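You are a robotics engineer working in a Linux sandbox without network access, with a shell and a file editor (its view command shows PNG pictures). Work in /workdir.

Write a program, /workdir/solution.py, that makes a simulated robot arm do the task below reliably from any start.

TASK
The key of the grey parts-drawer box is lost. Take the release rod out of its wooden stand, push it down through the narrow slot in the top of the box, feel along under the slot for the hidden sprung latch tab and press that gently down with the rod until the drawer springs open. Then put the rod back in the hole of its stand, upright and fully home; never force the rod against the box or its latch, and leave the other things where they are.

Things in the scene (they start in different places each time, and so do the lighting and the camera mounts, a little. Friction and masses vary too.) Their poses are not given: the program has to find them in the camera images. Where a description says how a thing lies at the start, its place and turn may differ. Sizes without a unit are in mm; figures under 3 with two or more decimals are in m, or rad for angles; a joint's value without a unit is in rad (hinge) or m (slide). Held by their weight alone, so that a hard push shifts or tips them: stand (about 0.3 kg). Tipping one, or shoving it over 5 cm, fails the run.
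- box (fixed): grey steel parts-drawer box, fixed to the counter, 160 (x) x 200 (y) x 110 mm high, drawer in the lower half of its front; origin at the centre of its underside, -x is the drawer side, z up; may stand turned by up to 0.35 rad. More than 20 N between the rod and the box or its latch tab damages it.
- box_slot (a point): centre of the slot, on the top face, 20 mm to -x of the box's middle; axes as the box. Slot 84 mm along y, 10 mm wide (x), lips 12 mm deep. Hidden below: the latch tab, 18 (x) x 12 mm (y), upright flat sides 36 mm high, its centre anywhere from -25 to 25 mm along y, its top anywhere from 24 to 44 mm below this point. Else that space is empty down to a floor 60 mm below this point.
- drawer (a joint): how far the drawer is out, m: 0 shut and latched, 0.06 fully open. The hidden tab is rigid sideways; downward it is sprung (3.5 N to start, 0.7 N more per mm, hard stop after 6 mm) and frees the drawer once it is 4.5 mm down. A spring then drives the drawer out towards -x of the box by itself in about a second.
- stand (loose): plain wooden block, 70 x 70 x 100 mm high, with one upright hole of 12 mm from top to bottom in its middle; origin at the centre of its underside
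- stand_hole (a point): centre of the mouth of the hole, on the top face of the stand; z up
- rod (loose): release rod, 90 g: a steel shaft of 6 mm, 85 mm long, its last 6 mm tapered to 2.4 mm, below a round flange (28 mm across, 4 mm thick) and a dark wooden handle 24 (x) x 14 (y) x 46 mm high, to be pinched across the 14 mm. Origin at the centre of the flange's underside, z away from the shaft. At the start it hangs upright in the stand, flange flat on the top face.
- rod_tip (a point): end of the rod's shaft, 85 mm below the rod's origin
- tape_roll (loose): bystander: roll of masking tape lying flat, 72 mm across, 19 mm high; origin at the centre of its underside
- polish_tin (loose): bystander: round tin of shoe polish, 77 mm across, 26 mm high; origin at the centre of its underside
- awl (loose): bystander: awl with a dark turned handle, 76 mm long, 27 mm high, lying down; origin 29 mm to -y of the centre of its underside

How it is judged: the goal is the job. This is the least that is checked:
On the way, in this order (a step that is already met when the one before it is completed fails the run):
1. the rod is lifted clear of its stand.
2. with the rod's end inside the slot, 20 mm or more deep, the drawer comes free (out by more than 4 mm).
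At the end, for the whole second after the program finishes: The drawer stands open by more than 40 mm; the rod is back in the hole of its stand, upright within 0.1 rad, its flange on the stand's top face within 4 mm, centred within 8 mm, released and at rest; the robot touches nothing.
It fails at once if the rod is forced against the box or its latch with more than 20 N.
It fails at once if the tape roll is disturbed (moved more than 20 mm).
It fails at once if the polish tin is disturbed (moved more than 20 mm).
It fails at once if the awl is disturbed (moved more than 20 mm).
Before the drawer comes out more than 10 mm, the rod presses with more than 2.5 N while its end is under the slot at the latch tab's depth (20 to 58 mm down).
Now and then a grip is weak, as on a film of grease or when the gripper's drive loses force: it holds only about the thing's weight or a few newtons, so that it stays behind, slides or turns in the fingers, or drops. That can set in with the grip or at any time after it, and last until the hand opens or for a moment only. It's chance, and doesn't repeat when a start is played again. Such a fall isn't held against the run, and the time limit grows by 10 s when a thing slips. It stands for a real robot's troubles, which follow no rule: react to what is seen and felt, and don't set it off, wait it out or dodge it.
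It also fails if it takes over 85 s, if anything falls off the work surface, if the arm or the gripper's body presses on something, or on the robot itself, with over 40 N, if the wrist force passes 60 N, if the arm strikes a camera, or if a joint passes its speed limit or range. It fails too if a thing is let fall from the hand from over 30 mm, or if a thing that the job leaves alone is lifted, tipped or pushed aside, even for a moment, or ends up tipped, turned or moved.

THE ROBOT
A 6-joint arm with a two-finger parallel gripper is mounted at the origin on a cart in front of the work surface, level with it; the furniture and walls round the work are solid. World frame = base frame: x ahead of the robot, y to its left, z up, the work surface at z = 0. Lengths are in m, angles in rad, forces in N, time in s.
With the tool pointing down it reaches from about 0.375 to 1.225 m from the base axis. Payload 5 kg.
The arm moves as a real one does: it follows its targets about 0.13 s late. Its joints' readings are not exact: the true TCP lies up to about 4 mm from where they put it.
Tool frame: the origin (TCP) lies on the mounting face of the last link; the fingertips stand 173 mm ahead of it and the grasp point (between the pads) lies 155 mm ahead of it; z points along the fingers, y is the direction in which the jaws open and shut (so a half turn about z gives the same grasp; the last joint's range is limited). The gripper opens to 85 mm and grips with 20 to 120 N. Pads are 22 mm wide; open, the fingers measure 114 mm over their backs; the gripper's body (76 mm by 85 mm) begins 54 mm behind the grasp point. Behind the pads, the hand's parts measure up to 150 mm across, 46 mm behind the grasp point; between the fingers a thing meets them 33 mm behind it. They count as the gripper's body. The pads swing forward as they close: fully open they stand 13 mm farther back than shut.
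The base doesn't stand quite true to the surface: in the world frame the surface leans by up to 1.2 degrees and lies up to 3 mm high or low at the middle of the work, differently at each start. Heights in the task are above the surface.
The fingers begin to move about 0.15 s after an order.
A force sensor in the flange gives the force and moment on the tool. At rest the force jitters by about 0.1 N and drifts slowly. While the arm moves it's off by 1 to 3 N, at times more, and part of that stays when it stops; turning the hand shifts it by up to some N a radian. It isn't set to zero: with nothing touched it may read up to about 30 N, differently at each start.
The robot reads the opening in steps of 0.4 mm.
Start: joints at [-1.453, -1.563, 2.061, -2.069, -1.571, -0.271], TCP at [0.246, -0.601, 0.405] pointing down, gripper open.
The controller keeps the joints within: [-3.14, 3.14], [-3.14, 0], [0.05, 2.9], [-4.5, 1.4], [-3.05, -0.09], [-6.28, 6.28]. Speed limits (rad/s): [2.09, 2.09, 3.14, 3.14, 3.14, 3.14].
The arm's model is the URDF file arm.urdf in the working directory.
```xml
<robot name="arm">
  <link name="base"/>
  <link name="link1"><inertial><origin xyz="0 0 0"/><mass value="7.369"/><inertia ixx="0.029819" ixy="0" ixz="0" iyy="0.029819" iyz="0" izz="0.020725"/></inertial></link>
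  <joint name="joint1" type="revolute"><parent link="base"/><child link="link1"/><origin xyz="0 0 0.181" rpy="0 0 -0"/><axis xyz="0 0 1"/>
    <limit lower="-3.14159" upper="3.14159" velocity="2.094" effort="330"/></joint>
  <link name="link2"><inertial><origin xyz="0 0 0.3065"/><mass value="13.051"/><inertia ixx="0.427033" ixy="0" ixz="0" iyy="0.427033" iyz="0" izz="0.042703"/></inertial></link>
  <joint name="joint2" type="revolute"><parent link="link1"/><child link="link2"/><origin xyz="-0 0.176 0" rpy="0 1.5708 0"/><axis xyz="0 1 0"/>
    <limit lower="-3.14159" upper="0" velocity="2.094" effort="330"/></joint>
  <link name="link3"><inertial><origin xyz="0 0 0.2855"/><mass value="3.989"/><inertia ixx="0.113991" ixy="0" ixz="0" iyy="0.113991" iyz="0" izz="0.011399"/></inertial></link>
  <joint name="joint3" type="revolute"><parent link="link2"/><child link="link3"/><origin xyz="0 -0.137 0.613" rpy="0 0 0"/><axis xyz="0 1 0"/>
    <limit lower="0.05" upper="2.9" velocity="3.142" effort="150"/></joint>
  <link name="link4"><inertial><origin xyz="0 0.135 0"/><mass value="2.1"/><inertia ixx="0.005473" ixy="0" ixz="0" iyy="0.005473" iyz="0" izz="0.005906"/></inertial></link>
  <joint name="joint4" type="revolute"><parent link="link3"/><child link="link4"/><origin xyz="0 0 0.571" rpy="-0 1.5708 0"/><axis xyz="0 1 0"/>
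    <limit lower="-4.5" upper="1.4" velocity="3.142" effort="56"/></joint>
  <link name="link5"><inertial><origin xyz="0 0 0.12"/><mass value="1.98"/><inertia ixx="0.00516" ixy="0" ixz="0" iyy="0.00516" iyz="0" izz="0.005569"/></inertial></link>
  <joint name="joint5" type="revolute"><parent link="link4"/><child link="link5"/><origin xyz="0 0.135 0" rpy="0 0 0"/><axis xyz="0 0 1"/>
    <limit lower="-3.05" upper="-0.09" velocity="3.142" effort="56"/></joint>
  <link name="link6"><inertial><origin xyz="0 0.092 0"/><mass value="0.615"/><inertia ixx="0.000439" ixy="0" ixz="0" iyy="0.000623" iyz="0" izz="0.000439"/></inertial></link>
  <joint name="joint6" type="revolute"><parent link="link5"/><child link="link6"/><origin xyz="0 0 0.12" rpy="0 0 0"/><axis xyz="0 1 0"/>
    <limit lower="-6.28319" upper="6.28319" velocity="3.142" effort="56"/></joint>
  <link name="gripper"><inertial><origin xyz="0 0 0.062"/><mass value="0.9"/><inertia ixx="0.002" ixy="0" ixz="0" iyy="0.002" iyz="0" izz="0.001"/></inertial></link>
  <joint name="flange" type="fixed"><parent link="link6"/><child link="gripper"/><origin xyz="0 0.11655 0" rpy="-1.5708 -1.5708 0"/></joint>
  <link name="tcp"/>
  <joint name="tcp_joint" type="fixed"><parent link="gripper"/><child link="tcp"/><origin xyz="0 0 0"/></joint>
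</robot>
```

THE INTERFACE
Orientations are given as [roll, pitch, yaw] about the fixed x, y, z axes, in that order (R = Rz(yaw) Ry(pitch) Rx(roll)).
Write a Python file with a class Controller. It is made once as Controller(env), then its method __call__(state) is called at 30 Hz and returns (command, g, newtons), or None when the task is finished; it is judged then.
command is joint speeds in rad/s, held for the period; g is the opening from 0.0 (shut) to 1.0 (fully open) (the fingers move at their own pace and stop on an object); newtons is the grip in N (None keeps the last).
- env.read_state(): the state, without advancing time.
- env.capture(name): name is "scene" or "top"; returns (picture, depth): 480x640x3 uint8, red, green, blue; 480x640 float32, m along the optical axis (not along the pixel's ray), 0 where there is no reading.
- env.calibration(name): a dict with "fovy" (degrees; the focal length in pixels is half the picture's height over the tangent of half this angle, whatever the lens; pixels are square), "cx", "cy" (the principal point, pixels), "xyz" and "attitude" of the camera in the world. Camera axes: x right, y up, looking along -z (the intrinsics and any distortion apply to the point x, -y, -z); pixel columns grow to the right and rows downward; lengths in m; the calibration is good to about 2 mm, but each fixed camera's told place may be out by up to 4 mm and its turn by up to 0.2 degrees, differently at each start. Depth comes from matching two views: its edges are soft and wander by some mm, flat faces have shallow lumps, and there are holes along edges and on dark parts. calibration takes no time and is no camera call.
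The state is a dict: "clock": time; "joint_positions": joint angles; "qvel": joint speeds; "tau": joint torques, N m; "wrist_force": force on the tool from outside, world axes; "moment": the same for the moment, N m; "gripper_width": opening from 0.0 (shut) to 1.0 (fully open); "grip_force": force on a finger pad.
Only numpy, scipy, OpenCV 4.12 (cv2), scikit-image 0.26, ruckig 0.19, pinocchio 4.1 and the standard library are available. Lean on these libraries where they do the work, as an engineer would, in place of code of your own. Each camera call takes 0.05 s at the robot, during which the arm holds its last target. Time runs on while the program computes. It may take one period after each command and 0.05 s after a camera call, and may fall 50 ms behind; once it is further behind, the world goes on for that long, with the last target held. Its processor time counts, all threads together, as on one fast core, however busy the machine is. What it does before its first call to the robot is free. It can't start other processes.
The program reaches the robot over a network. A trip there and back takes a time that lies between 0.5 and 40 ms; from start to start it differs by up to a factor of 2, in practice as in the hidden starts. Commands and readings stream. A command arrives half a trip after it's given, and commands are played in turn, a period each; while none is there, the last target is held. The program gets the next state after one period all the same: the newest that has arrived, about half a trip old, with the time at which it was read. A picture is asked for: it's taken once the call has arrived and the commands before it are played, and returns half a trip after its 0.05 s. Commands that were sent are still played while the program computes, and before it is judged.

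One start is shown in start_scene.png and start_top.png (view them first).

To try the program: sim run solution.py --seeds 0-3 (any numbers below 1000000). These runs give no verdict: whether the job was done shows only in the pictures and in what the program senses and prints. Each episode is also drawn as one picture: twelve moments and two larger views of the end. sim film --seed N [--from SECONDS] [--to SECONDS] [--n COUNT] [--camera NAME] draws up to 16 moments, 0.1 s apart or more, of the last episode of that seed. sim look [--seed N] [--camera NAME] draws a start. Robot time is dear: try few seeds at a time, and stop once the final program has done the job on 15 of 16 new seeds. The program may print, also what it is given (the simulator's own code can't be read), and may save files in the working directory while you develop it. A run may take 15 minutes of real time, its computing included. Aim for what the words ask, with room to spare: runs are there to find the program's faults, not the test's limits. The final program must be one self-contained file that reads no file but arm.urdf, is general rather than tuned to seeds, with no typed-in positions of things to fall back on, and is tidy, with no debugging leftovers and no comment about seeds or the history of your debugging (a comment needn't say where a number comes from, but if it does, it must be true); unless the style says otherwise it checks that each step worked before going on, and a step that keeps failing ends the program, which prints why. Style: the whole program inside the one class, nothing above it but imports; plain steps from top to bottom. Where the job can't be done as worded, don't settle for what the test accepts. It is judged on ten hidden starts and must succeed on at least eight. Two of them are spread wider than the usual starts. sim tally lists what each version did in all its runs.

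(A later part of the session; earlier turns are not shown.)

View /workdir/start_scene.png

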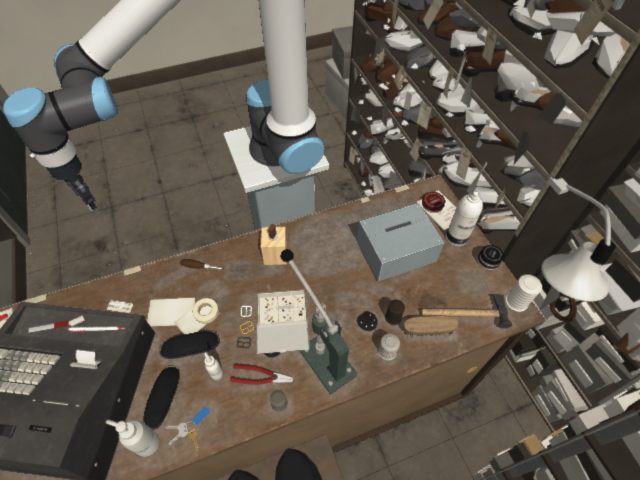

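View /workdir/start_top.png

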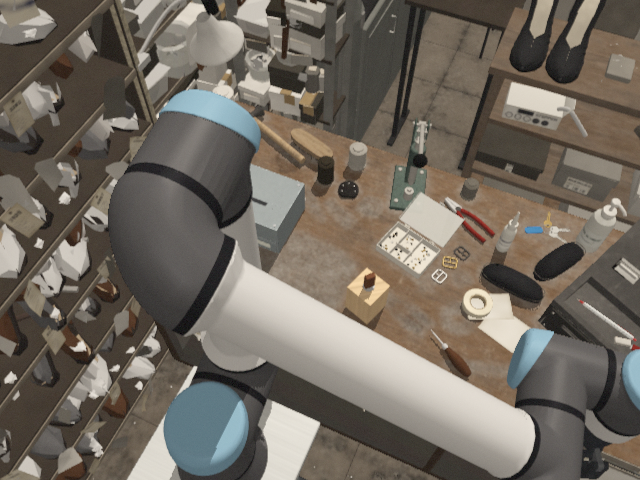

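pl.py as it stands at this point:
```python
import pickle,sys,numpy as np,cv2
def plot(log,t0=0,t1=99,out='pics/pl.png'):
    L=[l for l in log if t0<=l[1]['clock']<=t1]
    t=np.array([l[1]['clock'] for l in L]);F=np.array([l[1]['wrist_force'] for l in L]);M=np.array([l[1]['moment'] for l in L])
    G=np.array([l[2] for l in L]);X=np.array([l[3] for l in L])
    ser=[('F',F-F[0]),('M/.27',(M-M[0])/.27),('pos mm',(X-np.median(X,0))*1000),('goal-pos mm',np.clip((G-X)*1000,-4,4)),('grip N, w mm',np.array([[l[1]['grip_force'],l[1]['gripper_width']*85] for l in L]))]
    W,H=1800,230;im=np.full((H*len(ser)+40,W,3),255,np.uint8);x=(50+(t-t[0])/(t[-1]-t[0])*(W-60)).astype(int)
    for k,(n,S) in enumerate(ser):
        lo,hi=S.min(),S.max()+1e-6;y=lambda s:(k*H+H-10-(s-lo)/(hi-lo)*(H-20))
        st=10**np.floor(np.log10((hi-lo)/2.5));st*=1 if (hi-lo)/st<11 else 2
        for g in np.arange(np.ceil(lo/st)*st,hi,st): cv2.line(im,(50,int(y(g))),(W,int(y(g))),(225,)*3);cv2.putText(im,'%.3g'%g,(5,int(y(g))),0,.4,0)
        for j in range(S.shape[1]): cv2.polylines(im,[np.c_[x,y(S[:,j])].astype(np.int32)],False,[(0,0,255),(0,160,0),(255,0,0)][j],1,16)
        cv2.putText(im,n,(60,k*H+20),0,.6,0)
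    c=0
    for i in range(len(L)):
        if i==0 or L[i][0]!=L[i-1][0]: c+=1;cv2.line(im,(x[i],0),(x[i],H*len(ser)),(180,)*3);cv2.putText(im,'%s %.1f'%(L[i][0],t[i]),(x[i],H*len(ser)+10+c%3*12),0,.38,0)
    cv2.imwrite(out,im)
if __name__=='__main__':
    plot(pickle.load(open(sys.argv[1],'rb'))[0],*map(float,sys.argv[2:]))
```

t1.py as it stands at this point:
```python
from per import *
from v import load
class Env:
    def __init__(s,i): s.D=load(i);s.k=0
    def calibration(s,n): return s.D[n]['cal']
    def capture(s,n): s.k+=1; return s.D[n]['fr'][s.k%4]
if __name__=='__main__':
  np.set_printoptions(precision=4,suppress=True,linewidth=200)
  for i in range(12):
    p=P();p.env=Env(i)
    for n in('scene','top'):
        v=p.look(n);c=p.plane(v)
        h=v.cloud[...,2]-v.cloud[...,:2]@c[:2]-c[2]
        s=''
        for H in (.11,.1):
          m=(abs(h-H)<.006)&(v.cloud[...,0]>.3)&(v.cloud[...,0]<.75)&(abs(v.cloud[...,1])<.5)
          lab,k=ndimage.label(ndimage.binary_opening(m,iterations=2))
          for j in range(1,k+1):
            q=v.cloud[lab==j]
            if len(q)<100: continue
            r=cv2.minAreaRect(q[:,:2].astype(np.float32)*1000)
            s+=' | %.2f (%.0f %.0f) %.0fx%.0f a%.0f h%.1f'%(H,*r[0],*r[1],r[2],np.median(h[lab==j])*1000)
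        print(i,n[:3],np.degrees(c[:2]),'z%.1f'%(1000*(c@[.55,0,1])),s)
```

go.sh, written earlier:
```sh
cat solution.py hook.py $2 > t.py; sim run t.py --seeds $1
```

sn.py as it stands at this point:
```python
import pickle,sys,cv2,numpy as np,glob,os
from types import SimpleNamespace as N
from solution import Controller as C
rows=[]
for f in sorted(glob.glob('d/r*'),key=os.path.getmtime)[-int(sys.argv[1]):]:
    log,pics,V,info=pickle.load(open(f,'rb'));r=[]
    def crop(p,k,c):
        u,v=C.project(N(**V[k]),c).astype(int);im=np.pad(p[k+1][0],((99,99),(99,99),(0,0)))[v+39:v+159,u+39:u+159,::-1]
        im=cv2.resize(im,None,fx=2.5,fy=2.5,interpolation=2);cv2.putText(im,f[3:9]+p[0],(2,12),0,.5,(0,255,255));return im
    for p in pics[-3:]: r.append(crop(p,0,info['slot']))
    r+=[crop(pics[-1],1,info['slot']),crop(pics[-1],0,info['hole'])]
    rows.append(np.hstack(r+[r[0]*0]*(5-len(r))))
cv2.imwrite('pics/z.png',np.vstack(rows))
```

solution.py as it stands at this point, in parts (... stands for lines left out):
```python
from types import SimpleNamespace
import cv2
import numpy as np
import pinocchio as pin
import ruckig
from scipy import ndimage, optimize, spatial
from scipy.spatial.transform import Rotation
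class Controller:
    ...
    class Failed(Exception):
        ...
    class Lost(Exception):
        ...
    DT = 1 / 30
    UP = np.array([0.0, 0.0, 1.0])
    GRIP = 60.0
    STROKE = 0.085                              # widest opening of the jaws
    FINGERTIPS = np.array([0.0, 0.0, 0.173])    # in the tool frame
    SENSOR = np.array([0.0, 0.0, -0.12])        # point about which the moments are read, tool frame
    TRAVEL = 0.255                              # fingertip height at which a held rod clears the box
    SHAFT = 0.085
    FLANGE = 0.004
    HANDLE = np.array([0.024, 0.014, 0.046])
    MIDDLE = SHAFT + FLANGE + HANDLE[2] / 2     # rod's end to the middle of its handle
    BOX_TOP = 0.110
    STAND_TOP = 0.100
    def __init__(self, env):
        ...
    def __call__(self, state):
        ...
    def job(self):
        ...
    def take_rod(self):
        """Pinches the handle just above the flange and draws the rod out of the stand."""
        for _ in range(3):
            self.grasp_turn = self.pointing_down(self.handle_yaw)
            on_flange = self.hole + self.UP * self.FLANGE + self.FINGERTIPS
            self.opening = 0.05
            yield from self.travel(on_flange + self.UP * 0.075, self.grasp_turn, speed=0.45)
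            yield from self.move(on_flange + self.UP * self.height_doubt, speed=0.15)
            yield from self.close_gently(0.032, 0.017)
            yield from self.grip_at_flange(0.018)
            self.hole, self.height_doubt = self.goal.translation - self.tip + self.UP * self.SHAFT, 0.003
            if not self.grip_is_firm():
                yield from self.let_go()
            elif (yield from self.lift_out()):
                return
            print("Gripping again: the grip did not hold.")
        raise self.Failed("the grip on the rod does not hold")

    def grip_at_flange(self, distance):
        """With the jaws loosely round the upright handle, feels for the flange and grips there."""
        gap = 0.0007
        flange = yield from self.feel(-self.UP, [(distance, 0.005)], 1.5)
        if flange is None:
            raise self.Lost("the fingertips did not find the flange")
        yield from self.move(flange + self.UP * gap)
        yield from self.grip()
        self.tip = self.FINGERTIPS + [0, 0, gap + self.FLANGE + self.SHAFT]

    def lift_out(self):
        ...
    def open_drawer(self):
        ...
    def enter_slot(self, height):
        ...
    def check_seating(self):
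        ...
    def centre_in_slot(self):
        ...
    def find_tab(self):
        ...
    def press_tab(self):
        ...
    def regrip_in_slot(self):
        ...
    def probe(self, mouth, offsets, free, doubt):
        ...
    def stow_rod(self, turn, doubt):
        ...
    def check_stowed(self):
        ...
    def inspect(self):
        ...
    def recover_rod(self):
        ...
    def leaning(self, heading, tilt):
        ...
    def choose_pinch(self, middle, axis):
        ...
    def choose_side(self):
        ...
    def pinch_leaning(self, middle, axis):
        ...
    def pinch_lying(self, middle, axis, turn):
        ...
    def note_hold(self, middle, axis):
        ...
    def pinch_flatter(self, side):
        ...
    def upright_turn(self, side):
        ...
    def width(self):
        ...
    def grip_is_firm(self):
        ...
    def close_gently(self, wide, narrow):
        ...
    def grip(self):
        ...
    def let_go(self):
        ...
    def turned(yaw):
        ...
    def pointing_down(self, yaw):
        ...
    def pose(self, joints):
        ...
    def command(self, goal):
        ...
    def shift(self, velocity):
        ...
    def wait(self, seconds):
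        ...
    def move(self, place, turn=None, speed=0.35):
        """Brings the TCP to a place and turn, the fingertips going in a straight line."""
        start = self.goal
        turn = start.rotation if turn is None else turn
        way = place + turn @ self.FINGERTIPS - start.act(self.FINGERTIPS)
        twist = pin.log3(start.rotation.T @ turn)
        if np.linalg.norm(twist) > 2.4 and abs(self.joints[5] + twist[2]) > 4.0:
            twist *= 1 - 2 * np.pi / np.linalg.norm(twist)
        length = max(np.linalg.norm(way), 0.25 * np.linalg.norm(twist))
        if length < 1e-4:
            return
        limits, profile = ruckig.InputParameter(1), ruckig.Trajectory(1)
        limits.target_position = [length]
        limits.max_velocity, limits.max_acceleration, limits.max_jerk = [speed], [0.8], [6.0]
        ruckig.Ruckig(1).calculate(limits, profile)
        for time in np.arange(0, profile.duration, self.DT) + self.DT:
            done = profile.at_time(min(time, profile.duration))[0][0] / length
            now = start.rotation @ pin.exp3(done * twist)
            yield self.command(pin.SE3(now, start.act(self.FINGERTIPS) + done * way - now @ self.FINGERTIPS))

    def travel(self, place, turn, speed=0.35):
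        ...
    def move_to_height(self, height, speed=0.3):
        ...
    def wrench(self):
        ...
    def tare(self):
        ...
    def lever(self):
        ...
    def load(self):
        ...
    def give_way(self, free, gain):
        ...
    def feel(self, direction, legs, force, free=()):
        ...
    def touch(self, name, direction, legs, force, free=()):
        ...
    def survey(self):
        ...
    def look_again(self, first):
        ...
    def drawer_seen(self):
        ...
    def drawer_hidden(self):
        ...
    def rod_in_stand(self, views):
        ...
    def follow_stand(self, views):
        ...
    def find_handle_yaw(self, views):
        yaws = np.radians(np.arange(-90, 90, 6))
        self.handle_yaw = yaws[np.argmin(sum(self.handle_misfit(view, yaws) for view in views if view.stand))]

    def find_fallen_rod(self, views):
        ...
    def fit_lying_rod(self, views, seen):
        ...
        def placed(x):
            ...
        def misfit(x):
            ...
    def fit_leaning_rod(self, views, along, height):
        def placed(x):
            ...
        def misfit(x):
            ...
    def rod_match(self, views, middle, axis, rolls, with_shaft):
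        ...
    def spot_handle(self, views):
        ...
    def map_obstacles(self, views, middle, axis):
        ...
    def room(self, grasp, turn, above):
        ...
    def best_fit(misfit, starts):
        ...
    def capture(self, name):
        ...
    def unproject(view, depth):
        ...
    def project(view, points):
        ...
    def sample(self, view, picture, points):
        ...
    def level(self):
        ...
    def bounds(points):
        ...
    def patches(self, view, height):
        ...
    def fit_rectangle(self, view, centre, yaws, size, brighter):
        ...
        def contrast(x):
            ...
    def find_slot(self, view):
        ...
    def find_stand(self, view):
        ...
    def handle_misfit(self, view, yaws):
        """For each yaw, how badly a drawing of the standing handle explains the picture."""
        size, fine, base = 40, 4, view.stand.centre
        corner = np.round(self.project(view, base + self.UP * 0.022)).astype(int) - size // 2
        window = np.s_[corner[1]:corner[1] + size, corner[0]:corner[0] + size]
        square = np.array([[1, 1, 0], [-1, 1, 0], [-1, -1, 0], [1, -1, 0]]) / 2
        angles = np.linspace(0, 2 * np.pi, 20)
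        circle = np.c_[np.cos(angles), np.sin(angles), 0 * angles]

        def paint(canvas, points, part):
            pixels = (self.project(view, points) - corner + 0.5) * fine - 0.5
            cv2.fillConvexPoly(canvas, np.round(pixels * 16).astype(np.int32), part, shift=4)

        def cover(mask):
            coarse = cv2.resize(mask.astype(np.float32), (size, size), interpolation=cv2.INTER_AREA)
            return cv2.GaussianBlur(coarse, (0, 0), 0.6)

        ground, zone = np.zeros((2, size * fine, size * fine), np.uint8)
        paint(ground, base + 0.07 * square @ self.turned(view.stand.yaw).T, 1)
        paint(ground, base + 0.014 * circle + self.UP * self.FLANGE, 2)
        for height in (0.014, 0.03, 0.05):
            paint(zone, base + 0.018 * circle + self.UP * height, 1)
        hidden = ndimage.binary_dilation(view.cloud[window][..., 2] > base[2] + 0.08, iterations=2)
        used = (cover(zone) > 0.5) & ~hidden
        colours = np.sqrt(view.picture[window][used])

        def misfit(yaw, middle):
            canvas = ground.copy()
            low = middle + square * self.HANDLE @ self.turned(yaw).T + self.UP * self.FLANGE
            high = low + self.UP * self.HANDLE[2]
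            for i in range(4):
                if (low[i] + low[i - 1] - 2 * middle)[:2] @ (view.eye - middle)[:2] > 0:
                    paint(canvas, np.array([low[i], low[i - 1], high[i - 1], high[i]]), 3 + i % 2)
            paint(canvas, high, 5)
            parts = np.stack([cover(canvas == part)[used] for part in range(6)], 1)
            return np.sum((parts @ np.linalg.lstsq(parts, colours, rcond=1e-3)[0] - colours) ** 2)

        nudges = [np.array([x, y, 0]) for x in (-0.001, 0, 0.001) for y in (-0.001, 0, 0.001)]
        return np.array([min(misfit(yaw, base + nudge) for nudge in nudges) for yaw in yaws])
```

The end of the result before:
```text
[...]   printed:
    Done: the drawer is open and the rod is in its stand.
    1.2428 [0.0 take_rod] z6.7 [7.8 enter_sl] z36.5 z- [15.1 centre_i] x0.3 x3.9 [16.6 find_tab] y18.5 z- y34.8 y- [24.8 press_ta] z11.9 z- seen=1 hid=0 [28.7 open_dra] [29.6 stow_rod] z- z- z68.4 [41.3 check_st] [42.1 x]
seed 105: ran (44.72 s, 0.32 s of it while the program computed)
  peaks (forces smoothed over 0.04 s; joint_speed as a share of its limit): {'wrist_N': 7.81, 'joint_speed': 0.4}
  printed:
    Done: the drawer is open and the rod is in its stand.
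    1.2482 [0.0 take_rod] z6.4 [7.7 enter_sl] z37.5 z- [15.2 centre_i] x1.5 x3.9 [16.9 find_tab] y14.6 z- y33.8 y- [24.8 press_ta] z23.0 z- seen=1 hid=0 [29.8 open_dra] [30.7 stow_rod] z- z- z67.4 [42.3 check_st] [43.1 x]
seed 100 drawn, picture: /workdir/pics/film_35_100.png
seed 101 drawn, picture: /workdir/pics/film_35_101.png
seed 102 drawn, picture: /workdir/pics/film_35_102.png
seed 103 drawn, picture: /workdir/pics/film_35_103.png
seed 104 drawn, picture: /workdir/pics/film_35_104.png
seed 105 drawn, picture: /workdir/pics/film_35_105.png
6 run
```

```bash
cd /workdir; python pl.py d/r1.2115.pkl 2 7; python - <<'E'
import pickle,numpy as np,glob
np.set_printoptions(precision=2,suppress=True,linewidth=200)
for f in sorted(glob.glob('d/r*')):
    log,pics,V,info=pickle.load(open(f,'rb'))
    v=np.abs([l[1]['qvel'] for l in log])/[2.09,2.09,3.14,3.14,3.14,3.14];i,j=np.unravel_index(v.argmax(),v.shape)
    print(f,log[i][0],log[i][1]['clock'],j,v.max().round(2),log[i][1]['joint_positions'],info['hole']*1e3,info['slot']*1e3,np.degrees(info['handle_yaw']).round())
E
```

View /workdir/pics/pl.png

```text
d/r1.2102.pkl take_ro 1.8417 5 0.75 [-1.06 -1.71  2.27 -2.13 -1.56  1.16] [ 501.8  -223.17  103.59] [568.72  26.81 110.  ] 198.0
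d/r1.2115.pkl take_ro 1.8667 0 0.37 [-1.04 -1.79  2.34 -2.13 -1.56 -0.39] [ 459.4  -196.55  109.16] [515.87 106.81 110.  ] -24.0
d/r1.2289.pkl take_ro 2.175 0 0.42 [-0.8  -1.79  2.33 -2.11 -1.56 -0.33] [532.54 -77.21  98.74] [540.39 239.61 110.  ] -12.0
d/r1.2428.pkl take_ro 1.8083 5 0.7 [-1.04 -1.8   2.34 -2.1  -1.58  1.14] [ 457.18 -161.61  102.31] [519.36 188.79 110.  ] 204.0
d/r1.2482.pkl take_ro 1.9 0 0.4 [-0.95 -1.79  2.33 -2.1  -1.58 -0.45] [ 483.93 -152.31  102.58] [521.79 224.27 110.  ] -12.0
d/r1.2535.pkl stow_ro 31.225 0 0.4 [-0.41 -1.97  2.35 -1.94 -1.58 -0.2 ] [ 409.52 -155.55  101.02] [468.25 133.41 110.  ] -6.0
```

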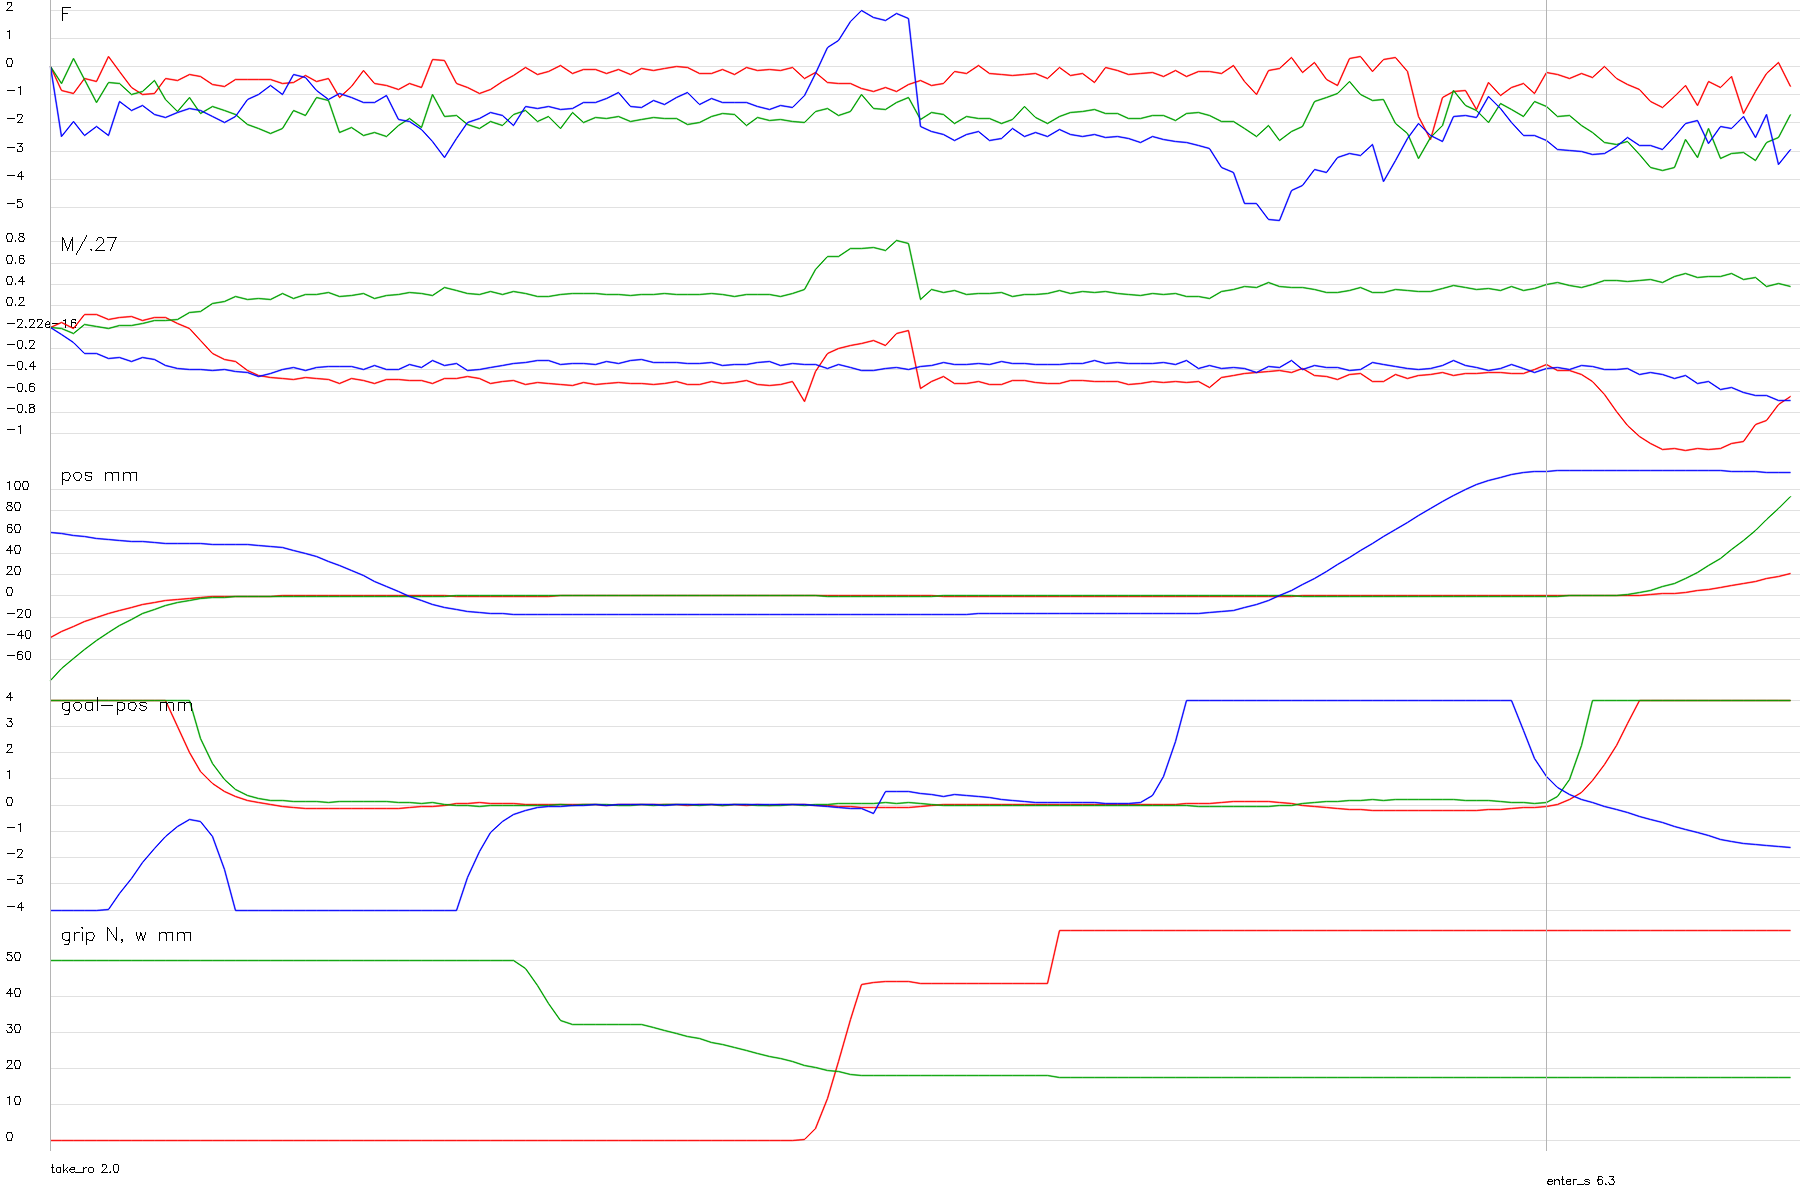

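```bash
cd /workdir; cat > hy.py <<'E'
import pickle,numpy as np,glob,cv2,sys
from types import SimpleNamespace as N
from solution import Controller as C
from t1 import Env
c=C(None);T=[]
sets=[]
for f in sorted(glob.glob('d/r*')):
    log,pics,V,info=pickle.load(open(f,'rb'));vs=[N(**v) for v in V]
    for v in vs: v.cloud=C.unproject(v,v.depth*v.scale)
    sets.append((f,vs,min(l[1]['gripper_width'] for l in log)*85))
for i in range(12):
    c=C(Env(i));c.state=c.env.D['st'];c.survey();sets.append(('p%d'%i,c.views,0))
yaws=np.radians(np.arange(-90,90,3))
for f,vs,w in sets:
    M=[c.handle_misfit(v,yaws) if v.stand else None for v in vs]
    print(f,[None if m is None else (int(np.degrees(yaws[m.argmin()]).round()),int(m.min()),int(m.max())) for m in M],np.degrees(yaws[sum(m for m in M if m is not None).argmin()]).round(),'w%.1f'%w)
    col=[]
    for v,m in zip(vs,M):
        if m is None: col.append(np.zeros((200,200,3),np.uint8));continue
        b=v.stand.centre;u,t=np.round(C.project(v,b+[0,0,.028])).astype(int)
        im=cv2.resize((255*(v.picture[t-12:t+13,u-12:u+13,::-1]/255)**.7).astype(np.uint8),None,fx=8,fy=8,interpolation=2)
        q=b+[0,0,.05]+np.array([[1,1,0],[-1,1,0],[-1,-1,0],[1,-1,0]])*[.012,.007,0]@C.turned(yaws[m.argmin()]).T
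        cv2.polylines(im,[((C.project(v,q)-[u-12,t-12]+.5)*8).astype(np.int32)],True,(0,255,0));cv2.putText(im,f[-10:],(0,12),0,.45,(255,0,0));col.append(im)
    T.append(np.vstack(col))
T+=[T[0]*0]*(-len(T)%9)
cv2.imwrite('pics/z.png',np.vstack([np.hstack(T[k:k+9]) for k in range(0,len(T),9)]))
E
python hy.py
```

View /workdir/pics/z.png

```text
d/r1.2102.pkl [(6, 433, 1867), (18, 956, 4318)] 15.0 w13.4
d/r1.2115.pkl [(-21, 658, 1672), (-30, 1354, 5379)] -27.0 w17.3
d/r1.2289.pkl [(-21, 617, 2442), (3, 389, 2021)] -12.0 w13.4
d/r1.2428.pkl [(21, 406, 1732), (24, 601, 2879)] 24.0 w13.1
d/r1.2482.pkl [(-21, 183, 1744), (-9, 806, 3629)] -12.0 w13.4
d/r1.2535.pkl [(-12, 379, 1947), (-3, 428, 1807)] -6.0 w13.1
p0 [(-12, 283, 1562), (6, 716, 2979)] 6.0 w0.0
p1 [(-9, 170, 2222), (-6, 950, 3127)] -9.0 w0.0
p2 [(-3, 408, 1662), None] -3.0 w0.0
p3 [(-6, 389, 2126), (-6, 828, 3615)] -6.0 w0.0
p4 [(6, 289, 1469), (18, 384, 4772)] 15.0 w0.0
p5 [(33, 796, 3175), (66, 1426, 6657)] 66.0 w0.0
p6 [(0, 169, 2226), (3, 233, 2671)] 3.0 w0.0
p7 [(-3, 189, 2341), (0, 483, 4180)] 0.0 w0.0
p8 [(-9, 325, 1691), (-12, 804, 3684)] -9.0 w0.0
p9 [(24, 236, 1396), (30, 648, 2194)] 27.0 w0.0
p10 [None, (12, 345, 4870)] 12.0 w0.0
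p11 [(-6, 511, 1659), (-3, 443, 4226)] -3.0 w0.0
```

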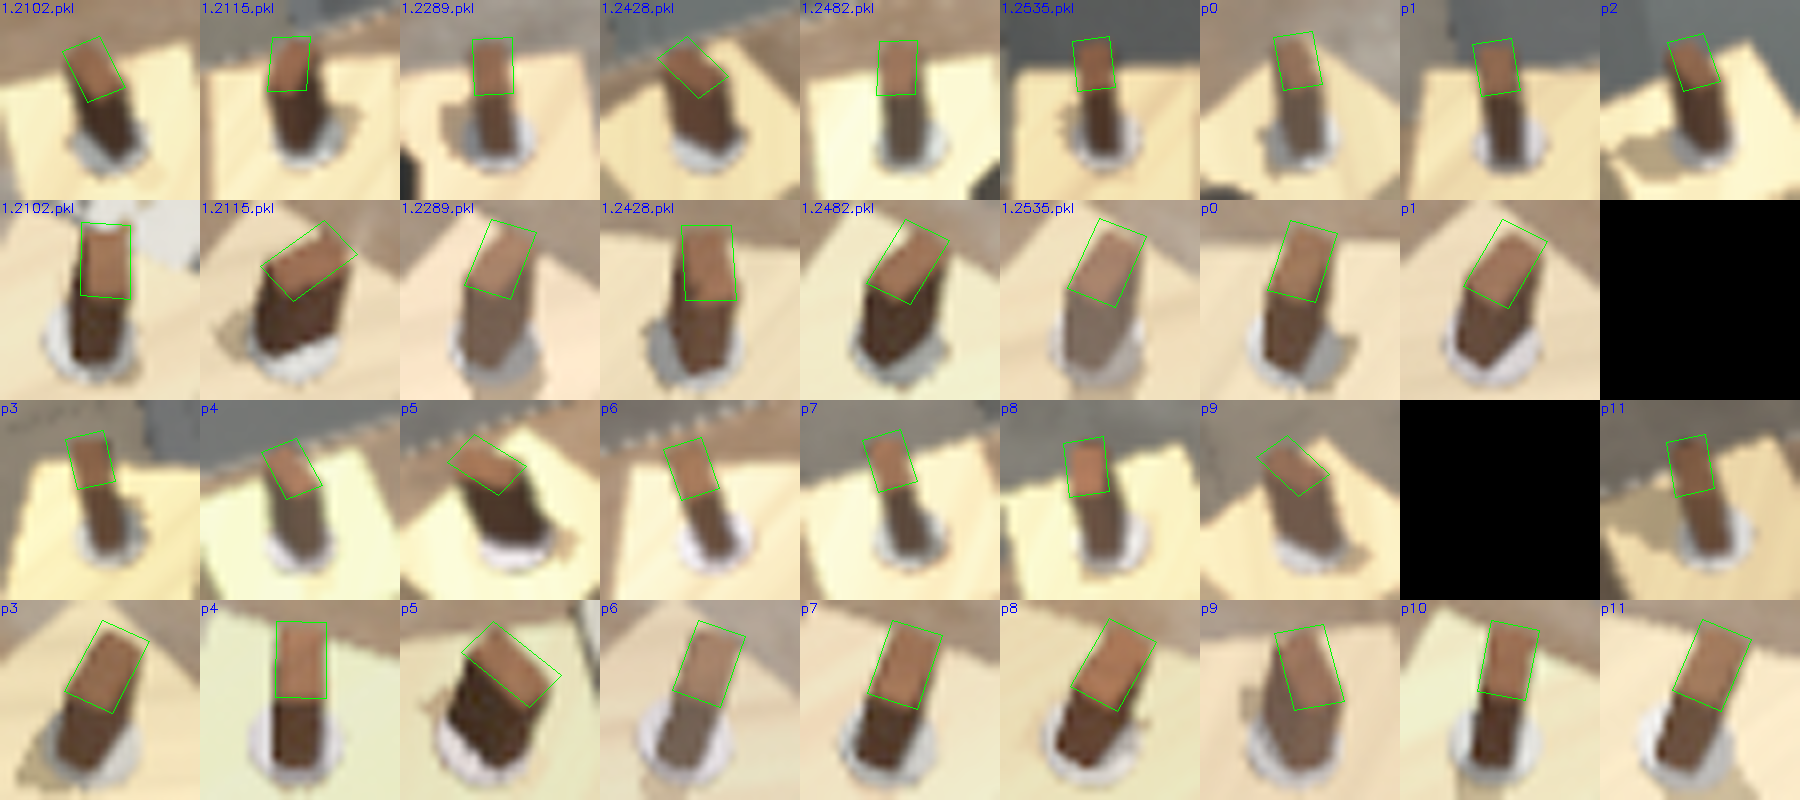

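```bash
cd /workdir; cat > hy2.py <<'E'
import pickle,numpy as np,glob,cv2,sys,itertools
from types import SimpleNamespace as N
from multiprocessing import Pool
from solution import Controller as C
from t1 import Env
sets=[]
for f in sorted(glob.glob('d/r*')):
    log,pics,V,info=pickle.load(open(f,'rb'));vs=[N(**v) for v in V]
    for v in vs: v.cloud=C.unproject(v,v.depth*v.scale)
    sets.append(vs)
for i in range(12):
    c=C(Env(i));c.state=c.env.D['st'];c.survey()
    if all(v.stand for v in c.views): sets.append(c.views)
src=open('solution.py').read();yaws=np.radians(np.arange(-90,90,3))
def run(a):
    p,sh,sg=a;g={}
    exec(src.replace("np.sqrt(view.picture[window][used])","(view.picture[window][used]/255)**%g"%p).replace("square * self.HANDLE @","square * (self.HANDLE-%g) @"%sh).replace("(0, 0), 0.6)","(0, 0), %g)"%sg),g)
    c=g['Controller'](None);Y=np.array([[np.degrees(yaws[c.handle_misfit(v,yaws).argmin()]) for v in vs] for vs in sets]).round().astype(int)
    d=Y[:,1]-Y[:,0];return '%s rms %.1f max %d  2115:%s p5:%s'%(a,np.sqrt((d**2).mean()),abs(d).max(),Y[1],Y[10])
with Pool(4) as P:
    for r in P.map(run,list(itertools.product((.5,1,2.2),(0,.0015,.003),(.45,.7)))): print(r)
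E
OMP_NUM_THREADS=1 python hy2.py
```

```text
(0.5, 0, 0.45) rms 13.0 max 33  2115:[-21 -27] p5:[33 66]
(0.5, 0, 0.7) rms 13.1 max 33  2115:[-21 -30] p5:[33 66]
(0.5, 0.0015, 0.45) rms 8.2 max 18  2115:[-33 -36] p5:[39 54]
(0.5, 0.0015, 0.7) rms 8.3 max 18  2115:[-30 -36] p5:[39 54]
(0.5, 0.003, 0.45) rms 6.3 max 15  2115:[-33 -42] p5:[48 60]
(0.5, 0.003, 0.7) rms 5.8 max 12  2115:[-33 -42] p5:[48 60]
(1, 0, 0.45) rms 11.8 max 33  2115:[-27 -30] p5:[33 66]
(1, 0, 0.7) rms 12.5 max 33  2115:[-24 -36] p5:[33 66]
(1, 0.0015, 0.45) rms 7.2 max 15  2115:[-33 -36] p5:[39 54]
(1, 0.0015, 0.7) rms 8.1 max 18  2115:[-33 -39] p5:[42 57]
(1, 0.003, 0.45) rms 6.2 max 15  2115:[-42 -42] p5:[51 60]
(1, 0.003, 0.7) rms 5.7 max 12  2115:[-39 -45] p5:[54 60]
(2.2, 0, 0.45) rms 20.2 max 72  2115:[-30 -39] p5:[39 57]
(2.2, 0, 0.7) rms 23.0 max 69  2115:[-87 -39] p5:[42 57]
(2.2, 0.0015, 0.45) rms 7.0 max 18  2115:[-36 -39] p5:[48 57]
(2.2, 0.0015, 0.7) rms 38.6 max 129  2115:[ 87 -42] p5:[48 57]
(2.2, 0.003, 0.45) rms 9.2 max 21  2115:[-48 -45] p5:[54 57]
(2.2, 0.003, 0.7) rms 30.3 max 81  2115:[-45 -45] p5:[60 57]
```

```bash
cd /workdir; python - <<'E'
s=open('solution.py').read()
def sub(a,b):
    global s
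    assert s.count(a)==1,(a,s.count(a));s=s.replace(a,b)
sub("np.sqrt(view.picture[window][used])","view.picture[window][used]")
sub("(0, 0), 0.6)","(0, 0), 0.7)")
sub("""            low = middle + square * self.HANDLE @""","""            # Against the bright stand the dark handle looks about 3 mm slimmer than it is.
            low = middle + square * (self.HANDLE - 0.003) @""")
sub("np.arange(-90, 90, 6)","np.arange(-90, 90, 5)")
sub("0.25 * np.linalg.norm(twist)","0.32 * np.linalg.norm(twist)")
sub("""            self.grasp_turn = self.pointing_down(self.handle_yaw)
""","")
sub("0.075, self.grasp_turn, speed=0.45)","0.075, self.pointing_down(self.handle_yaw), speed=0.45)")
sub("""            yield from self.close_gently(0.032, 0.017)
""","""            yield from self.square_up()
""")
sub("""    def grip_at_flange(self""",'''    def square_up(self):
        """Closes the jaws loosely round the handle, turning the hand if they catch it by its corners."""
        yield from self.close_gently(0.032, 0.017)
        for twist in (0.3, -0.6):
            if self.state["grip_force"] > 5.0:
                self.opening = 0.032
                yield from self.wait(0.25)
                yield from self.move(self.goal.translation, self.turned(twist) @ self.goal.rotation)
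                yield from self.close_gently(0.032, 0.017)
        self.grasp_turn = self.goal.rotation.copy()
        self.handle_yaw = np.arctan2(self.grasp_turn[1, 0], self.grasp_turn[0, 0])

    def grip_at_flange(self''')
open('solution.py','w').write(s)
E
cat > f1.py <<'E'
_sv=Controller.survey
def survey(s):
    _sv(s)
    if s.key=='1.2115': s.handle_yaw+=.42
Controller.survey=survey
Controller.FAULT={'1.2289':('stow_rod',0.6,.25,.022)}
E
sh go.sh 101-102 f1.py; python - <<'E'
import pickle
log=pickle.load(open('d/r1.2115.pkl','rb'))[0];print(min(l[1]['gripper_width'] for l in log)*85)
E
sed -n 1,330p solution.py
```

```text
seed 101: ran (47.83 s, 0.33 s of it while the program computed)
  peaks (forces smoothed over 0.04 s; joint_speed as a share of its limit): {'wrist_N': 12.67, 'joint_speed': 0.37}
  printed:
    Done: the drawer is open and the rod is in its stand.
    1.2115 [0.0 take_rod] z3.9 [12.1 enter_sl] z34.4 z- [19.1 centre_i] x2.0 x3.9 [20.8 find_tab] y15.1 z- y38.8 y- [29.1 press_ta] z8.7 z- seen=1 hid=0 [32.7 open_dra] [33.6 stow_rod] z- z- z70.6 [45.4 check_st] [46.2 x]
seed 102: ran (73.54 s, 0.78 s of it while the program computed)
  peaks (forces smoothed over 0.04 s; joint_speed as a share of its limit): {'wrist_N': 13.61, 'joint_speed': 0.47}
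  printed:
    Recovering: the rod slipped out of the hand.
    Done: the drawer is open and the rod is in its stand.
    1.2289 [0.0 take_rod] z10.3 [8.7 enter_sl] z41.4 z- [16.3 centre_i] x0.8 x3.9 [17.9 find_tab] y17.1 z- y19.3 y- [25.0 press_ta] z17.9 z- seen=1 hid=0 [29.5 open_dra] [30.4 stow_rod] WEAK@31.2 [31.6 x] [32.0 inspect] FOUND [581. -31.  13.] [-0.97 -0.23 -0.1 ] False tilt35 [34.3 x] [37.2 pinch_ly] z29.9 [43.1 pinch_fl] z11.1 [49.6 pinch_ly] z26.2 [55.7 x] [56.7 stow_rod] z- z- z65.6 [70.8 check_st] [71.9 x]
seed 101 drawn, picture: /workdir/pics/film_37_101.png
seed 102 drawn, picture: /workdir/pics/film_37_102.png
2 run
13.426814988290397
from types import SimpleNamespace

import cv2
import numpy as np
import pinocchio as pin
import ruckig
from scipy import ndimage, optimize, spatial
from scipy.spatial.transform import Rotation


class Controller:
    """Opens the drawer box with the release rod and puts the rod back in its stand.

    The cameras place things to a few millimetres; the rest is done by touch. Positions are in
    the bench frame, whose plane z = 0 is the work surface. Each step that moves the arm is a
    generator that yields one joint-speed command per period.
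    """

    class Failed(Exception):
        """A step did not work."""

    class Lost(Exception):
        """The rod is not where it should be, in the hand or in its stand."""

    DT = 1 / 30
    UP = np.array([0.0, 0.0, 1.0])
    GRIP = 60.0
    STROKE = 0.085                              # widest opening of the jaws
    FINGERTIPS = np.array([0.0, 0.0, 0.173])    # in the tool frame
    SENSOR = np.array([0.0, 0.0, -0.12])        # point about which the moments are read, tool frame
    TRAVEL = 0.255                              # fingertip height at which a held rod clears the box
    SHAFT = 0.085
    FLANGE = 0.004
    HANDLE = np.array([0.024, 0.014, 0.046])
    MIDDLE = SHAFT + FLANGE + HANDLE[2] / 2     # rod's end to the middle of its handle
    BOX_TOP = 0.110
    STAND_TOP = 0.100

    def __init__(self, env):
        self.env = env
        self.model = pin.buildModelFromUrdf("arm.urdf")
        self.data = self.model.createData()
        self.tcp = self.model.getFrameId("tcp")
        self.opening = self.STROKE
        self.holding = False
        self.drawer_open = False
        self.height_doubt = 0.009               # how far the stand's top may be from where it is thought
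        self.steps = self.job()

    def __call__(self, state):
        self.state = state
        try:
            if self.holding and self.width() < 0.009:
                self.holding = False
                speeds = self.steps.throw(self.Lost("the rod slipped out of the hand"))
            else:
                speeds = next(self.steps)
        except StopIteration:
            return None
        except self.Failed as why:
            print(f"Stopped: {why}.")
            return None
        return speeds, self.opening / self.STROKE, self.GRIP

    # ---------------------------------------------------------------- the job

    def job(self):
        self.survey()
        for attempt in range(4):
            try:
                if attempt:
                    yield from self.recover_rod()
                if not self.drawer_open:
                    yield from self.take_rod()
                    yield from self.open_drawer()
                    yield from self.stow_rod(self.grasp_turn, doubt=0.009)
                yield from self.check_stowed()
            except self.Lost as why:
                print(f"Recovering: {why}.")
                continue
            if not self.drawer_open:
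                raise self.Failed("the drawer did not open")
            print("Done: the drawer is open and the rod is in its stand.")
            return
        raise self.Failed("the rod keeps getting lost")

    def take_rod(self):
        """Pinches the handle just above the flange and draws the rod out of the stand."""
        for _ in range(3):
            on_flange = self.hole + self.UP * self.FLANGE + self.FINGERTIPS
            self.opening = 0.05
            yield from self.travel(on_flange + self.UP * 0.075, self.pointing_down(self.handle_yaw), speed=0.45)
            yield from self.move(on_flange + self.UP * self.height_doubt, speed=0.15)
            yield from self.square_up()
            yield from self.grip_at_flange(0.018)
            self.hole, self.height_doubt = self.goal.translation - self.tip + self.UP * self.SHAFT, 0.003
            if not self.grip_is_firm():
                yield from self.let_go()
            elif (yield from self.lift_out()):
                return
            print("Gripping again: the grip did not hold.")
        raise self.Failed("the grip on the rod does not hold")

    def square_up(self):
        """Closes the jaws loosely round the handle, turning the hand if they catch it by its corners."""
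        yield from self.close_gently(0.032, 0.017)
        for twist in (0.3, -0.6):
            if self.state["grip_force"] > 5.0:
                self.opening = 0.032
                yield from self.wait(0.25)
                yield from self.move(self.goal.translation, self.turned(twist) @ self.goal.rotation)
                yield from self.close_gently(0.032, 0.017)
        self.grasp_turn = self.goal.rotation.copy()
        self.handle_yaw = np.arctan2(self.grasp_turn[1, 0], self.grasp_turn[0, 0])

    def grip_at_flange(self, distance):
        """With the jaws loosely round the upright handle, feels for the flange and grips there."""
        gap = 0.0007
        flange = yield from self.feel(-self.UP, [(distance, 0.005)], 1.5)
        if flange is None:
            raise self.Lost("the fingertips did not find the flange")
        yield from self.move(flange + self.UP * gap)
        yield from self.grip()
        self.tip = self.FINGERTIPS + [0, 0, gap + self.FLANGE + self.SHAFT]

    def lift_out(self):
        """Lifts the rod clear. If the grip gives, the rod ends up back in the hole and this is False."""
        try:
            yield from self.move(self.goal.translation + self.UP * (self.SHAFT + 0.05), speed=0.2)
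            yield from self.wait(0.1)
            if not self.grip_is_firm():
                yield from self.stow_rod(self.grasp_turn, doubt=0.009)
        except self.Lost:
            self.opening = 0.05
            yield from self.wait(0.5)
        return self.holding

    def open_drawer(self):
        height = 0.04
        for attempt in range(3):
            yield from self.enter_slot(height)
            try:
                if attempt == 0:
                    self.check_seating()
                yield from self.centre_in_slot()
                yield from self.find_tab()
                yield from self.press_tab()
                if not self.grip_is_firm():
                    raise self.Failed("the grip is weak")
            except self.Failed as why:
                print(f"Gripping again: {why}.")
                yield from self.regrip_in_slot()
            if self.drawer_open:
                break
            height = 0.01
            yield from self.move_to_height(self.BOX_TOP + self.tip[2] + height, speed=0.12)
        yield from self.move_to_height(self.BOX_TOP + self.tip[2] + 0.04, speed=0.15)

    def enter_slot(self, height):
        """Touches the lid beside the slot for its height, then puts the rod's end 20 mm in."""
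        self.entry = self.slot + self.along * 0.024 + self.tip
        yield from self.travel(self.entry + self.across * 0.016 + self.UP * height, self.pointing_down(self.slot_yaw))
        yield from self.tare()
        lid = yield from self.feel(-self.UP, [(height + 0.02, 0.013)], 2.0, [self.across])
        if lid is None:
            # The rod's end has dropped into the slot instead.
            self.lid = self.entry[2]
            return
        self.lid = lid[2]
        self.tip[2] += max(0.0, self.lid - self.entry[2])
        offsets = np.outer([0, -1, 1, -2, 2, -3, -4, 4, -5, 5], self.across) * 0.005
        yield from self.probe(np.r_[self.entry[:2], self.lid], offsets, [self.across], doubt=0.005)

    def check_seating(self):
        """A rod that found the lid or the slot far from where it should has moved in the fingers."""
        if abs((self.goal.translation - self.entry) @ self.across) > 0.012 or self.lid - self.entry[2] > 0.015:
            raise self.Failed("the rod has shifted in the fingers")

    def centre_in_slot(self):
        first = yield from self.touch("the slot's lip", self.across, [(0.007, 0.007)], 0.6)
        second = yield from self.touch("the slot's lip", -self.across, [(0.007, 0.007)], 0.6)
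        yield from self.move((first + second) / 2)

    def find_tab(self):
        """Goes down at the slot's end, sweeps to the tab's side, and climbs over its middle."""
        free = [self.across]
        end = yield from self.touch("the slot's end", self.along, [(0.034, 0.015)], 0.8, free)
        yield from self.move(end - self.along * 0.0025)
        yield from self.tare()
        if (yield from self.feel(-self.UP, [(0.033, 0.022)], 3.0, free)) is not None:
            raise self.Failed("the rod is blocked on its way down")
        side = yield from self.touch("the tab's side", -self.along, [(0.06, 0.015)], 0.8, free)
        yield from self.move(side + self.along * 0.001)
        yield from self.move_to_height(self.lid - 0.017, speed=0.08)
        yield from self.tare()
        if (yield from self.feel(-self.along, [(0.010, 0.02)], 1.0, free)) is not None:
            raise self.Failed("the rod is blocked on its way over the tab")

    def press_tab(self):
        """Presses the tab nearly to its stop and looks whether the drawer has come out."""
        top = yield from self.touch("the tab's top", -self.UP, [(0.031, 0.014)], 2.0)
        yield from self.feel(-self.UP, [(0.007, 0.005)], 13.0)
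        yield from self.wait(0.25)
        sprung = top[2] - self.goal.translation[2] > 0.0053 and self.load()[2] > 3.0
        yield from self.move_to_height(self.lid - 0.021, speed=0.03)
        for _ in range(4):
            yield from self.wait(0.25)
            self.drawer_open = self.drawer_seen()
            if self.drawer_open:
                return
        if not (sprung and self.drawer_hidden()):
            raise self.Failed("the drawer did not come out")
        print("The box hides the drawer from the camera; going by the feel of the tab.")
        self.drawer_open = True

    def regrip_in_slot(self):
        """Stands the rod on the floor of the box, where the lips keep it up, and grips it afresh."""
        floor = self.BOX_TOP - 0.06 + self.FINGERTIPS[2] + self.FLANGE + self.SHAFT
        yield from self.tare()
        for last in (False, True):
            legs = [(self.goal.translation[2] - floor + 0.008, 0.013)]
            rest = yield from self.feel(-self.UP, legs, 2.0, [self.across])
            if rest is None:
                raise self.Failed("the rod found nothing to stand on in the box")
            if last or rest[2] < floor + 0.01:
                break
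            # This may be the tab, on which a loose rod would skid, so step off it.
            inwards = self.along * np.sign((self.slot - rest) @ self.along)
            yield from self.move(rest + self.UP * 0.002)
            yield from self.feel(inwards, [(0.017, 0.018)], 1.0, [self.across])
        self.holding, self.opening = False, 0.025
        yield from self.wait(0.2)
        yield from self.close_gently(0.025, 0.017)
        yield from self.grip_at_flange(0.045)

    def probe(self, mouth, offsets, free, doubt):
        """Tries the offsets from an opening's mouth until the rod's end is 20 mm in; gives its level."""
        level, touched = mouth[2], []
        for offset in offsets:
            above = max(level + 0.0025, self.goal.translation[2])
            yield from self.move_to_height(above)
            yield from self.move(np.r_[(mouth + offset)[:2], above])
            for _ in range(3):
                start = self.goal.translation.copy()
                legs = [(start[2] - level + doubt, 0.011), (0.02 - doubt, 0.022)]
                stop = yield from self.feel(-self.UP, legs, 2.5, free)
                if stop is None:
                    return level
                # Being pushed aside means that the tapered end is on the rim and finding its way in.
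                if np.linalg.norm((stop - start)[:2]) < 0.0004:
                    break
            touched.append(stop[2])
            level = max(touched)
        raise self.Failed("the rod's end did not find the opening")

    def stow_rod(self, turn, doubt):
        """Lowers the upright rod, its length known to within the doubt, into the stand and lets go."""
        mouth = self.hole - turn @ self.tip
        height = (self.goal.act(self.FINGERTIPS) - turn @ self.FINGERTIPS)[2]
        yield from self.travel(np.r_[mouth[:2], max(mouth[2] + 0.05, height)], turn)
        yield from self.move_to_height(mouth[2] + 0.05)
        yield from self.tare()
        early = yield from self.feel(-self.UP, [(0.05 - doubt, 0.025)], 3.0)
        if early is not None:
            mouth[2] = early[2]
        # The jaws centre the rod, so its end is most likely off at right angles to them.
        jaw = turn[:, 1]
        free = [np.cross(jaw, self.UP), jaw]
        grid = [(i + j % 2 / 2, j) for j in range(-1, 2) for i in range(-4, 5 - j % 2)]
        grid.sort(key=lambda step: np.hypot(step[0], 1.7 * step[1]))
        level = yield from self.probe(mouth, np.array(grid) * [0.007, 0.006] @ free, free, doubt)
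        legs = [(self.SHAFT - 0.02 - doubt, 0.025), (2 * doubt + 0.01, 0.007)]
        landing = yield from self.feel(-self.UP, legs, 3.0, free)
        if landing is None or level - landing[2] < self.SHAFT / 2:
            raise self.Failed("the flange did not land on the stand")
        self.handle_yaw = np.arctan2(jaw[1], jaw[0]) + (np.pi / 2 if self.width() < 0.019 else 0)
        yield from self.let_go()

    def check_stowed(self):
        yield from self.move_to_height(self.STAND_TOP + 0.11 + self.FINGERTIPS[2])
        yield from self.wait(0.3)
        if not self.rod_in_stand([self.look_again(self.views[0])]):
            if not self.rod_in_stand((yield from self.inspect())):
                raise self.Lost("the rod is not seen in its stand")

    def inspect(self):
        """Takes the arm back to where it stood for the first views, and returns fresh ones."""
        if np.linalg.norm(self.goal.translation - self.parked.translation) > 0.001:
            yield from self.move_to_height(max(self.goal.translation[2], self.parked.translation[2]))
            yield from self.travel(self.parked.translation, self.parked.rotation, speed=0.5)
        yield from self.wait(0.3)
        return [self.look_again(view) for view in self.views]

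    # ---------------------------------------------------------------- picking up a fallen rod

    def recover_rod(self):
        """Finds the rod and, if it is not in its stand, puts it there."""
        self.holding, self.opening = False, 0.044
        yield from self.wait(0.4)
        views = yield from self.inspect()
        self.follow_stand(views)
        if self.rod_in_stand(views):
            self.find_handle_yaw(views)
            return
        middle, axis, in_slot = self.find_fallen_rod(views)
        self.map_obstacles(views, middle, axis)
        turn = self.pointing_down(np.arctan2(axis[1], axis[0])) if in_slot else self.choose_pinch(middle, axis)
        yield from self.travel(np.r_[middle[:2], self.TRAVEL] - turn @ self.FINGERTIPS, turn, speed=0.45)
        if in_slot:
            yield from self.pinch_leaning(middle, axis)
            free = [turn[:, 1], np.cross(turn[:, 1], axis)]
            if (yield from self.feel(axis, [(0.02, 0.015), (self.SHAFT - 0.02, 0.03)], 6.0, free)) is not None:
                raise self.Failed("the rod is stuck in the slot")
        else:
            yield from self.pinch_lying(middle, axis, turn)
        side = self.choose_side()
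        if -self.axis[2] < np.cos(np.radians(60)):
            yield from self.pinch_flatter(side)
        yield from self.move_to_height(self.TRAVEL - self.goal.rotation[2] @ self.FINGERTIPS)
        yield from self.stow_rod(self.upright_turn(side), doubt=0.013)

    def leaning(self, heading, tilt):
        """Tool turn with level jaws and the hand tilted from the upright towards a heading."""
        lean = Rotation.from_rotvec(tilt * self.turned(heading)[:, 1]).as_matrix()
        return lean @ self.pointing_down(heading)

    def choose_pinch(self, middle, axis):
        """A turn in which the hand has room at the lying rod, leaning over its handle if it can."""
        heading = np.arctan2(axis[1], axis[0])
        turns = [self.leaning(heading, tilt) for tilt in np.radians([47, 0, 20, -20, 35, -35])]
```

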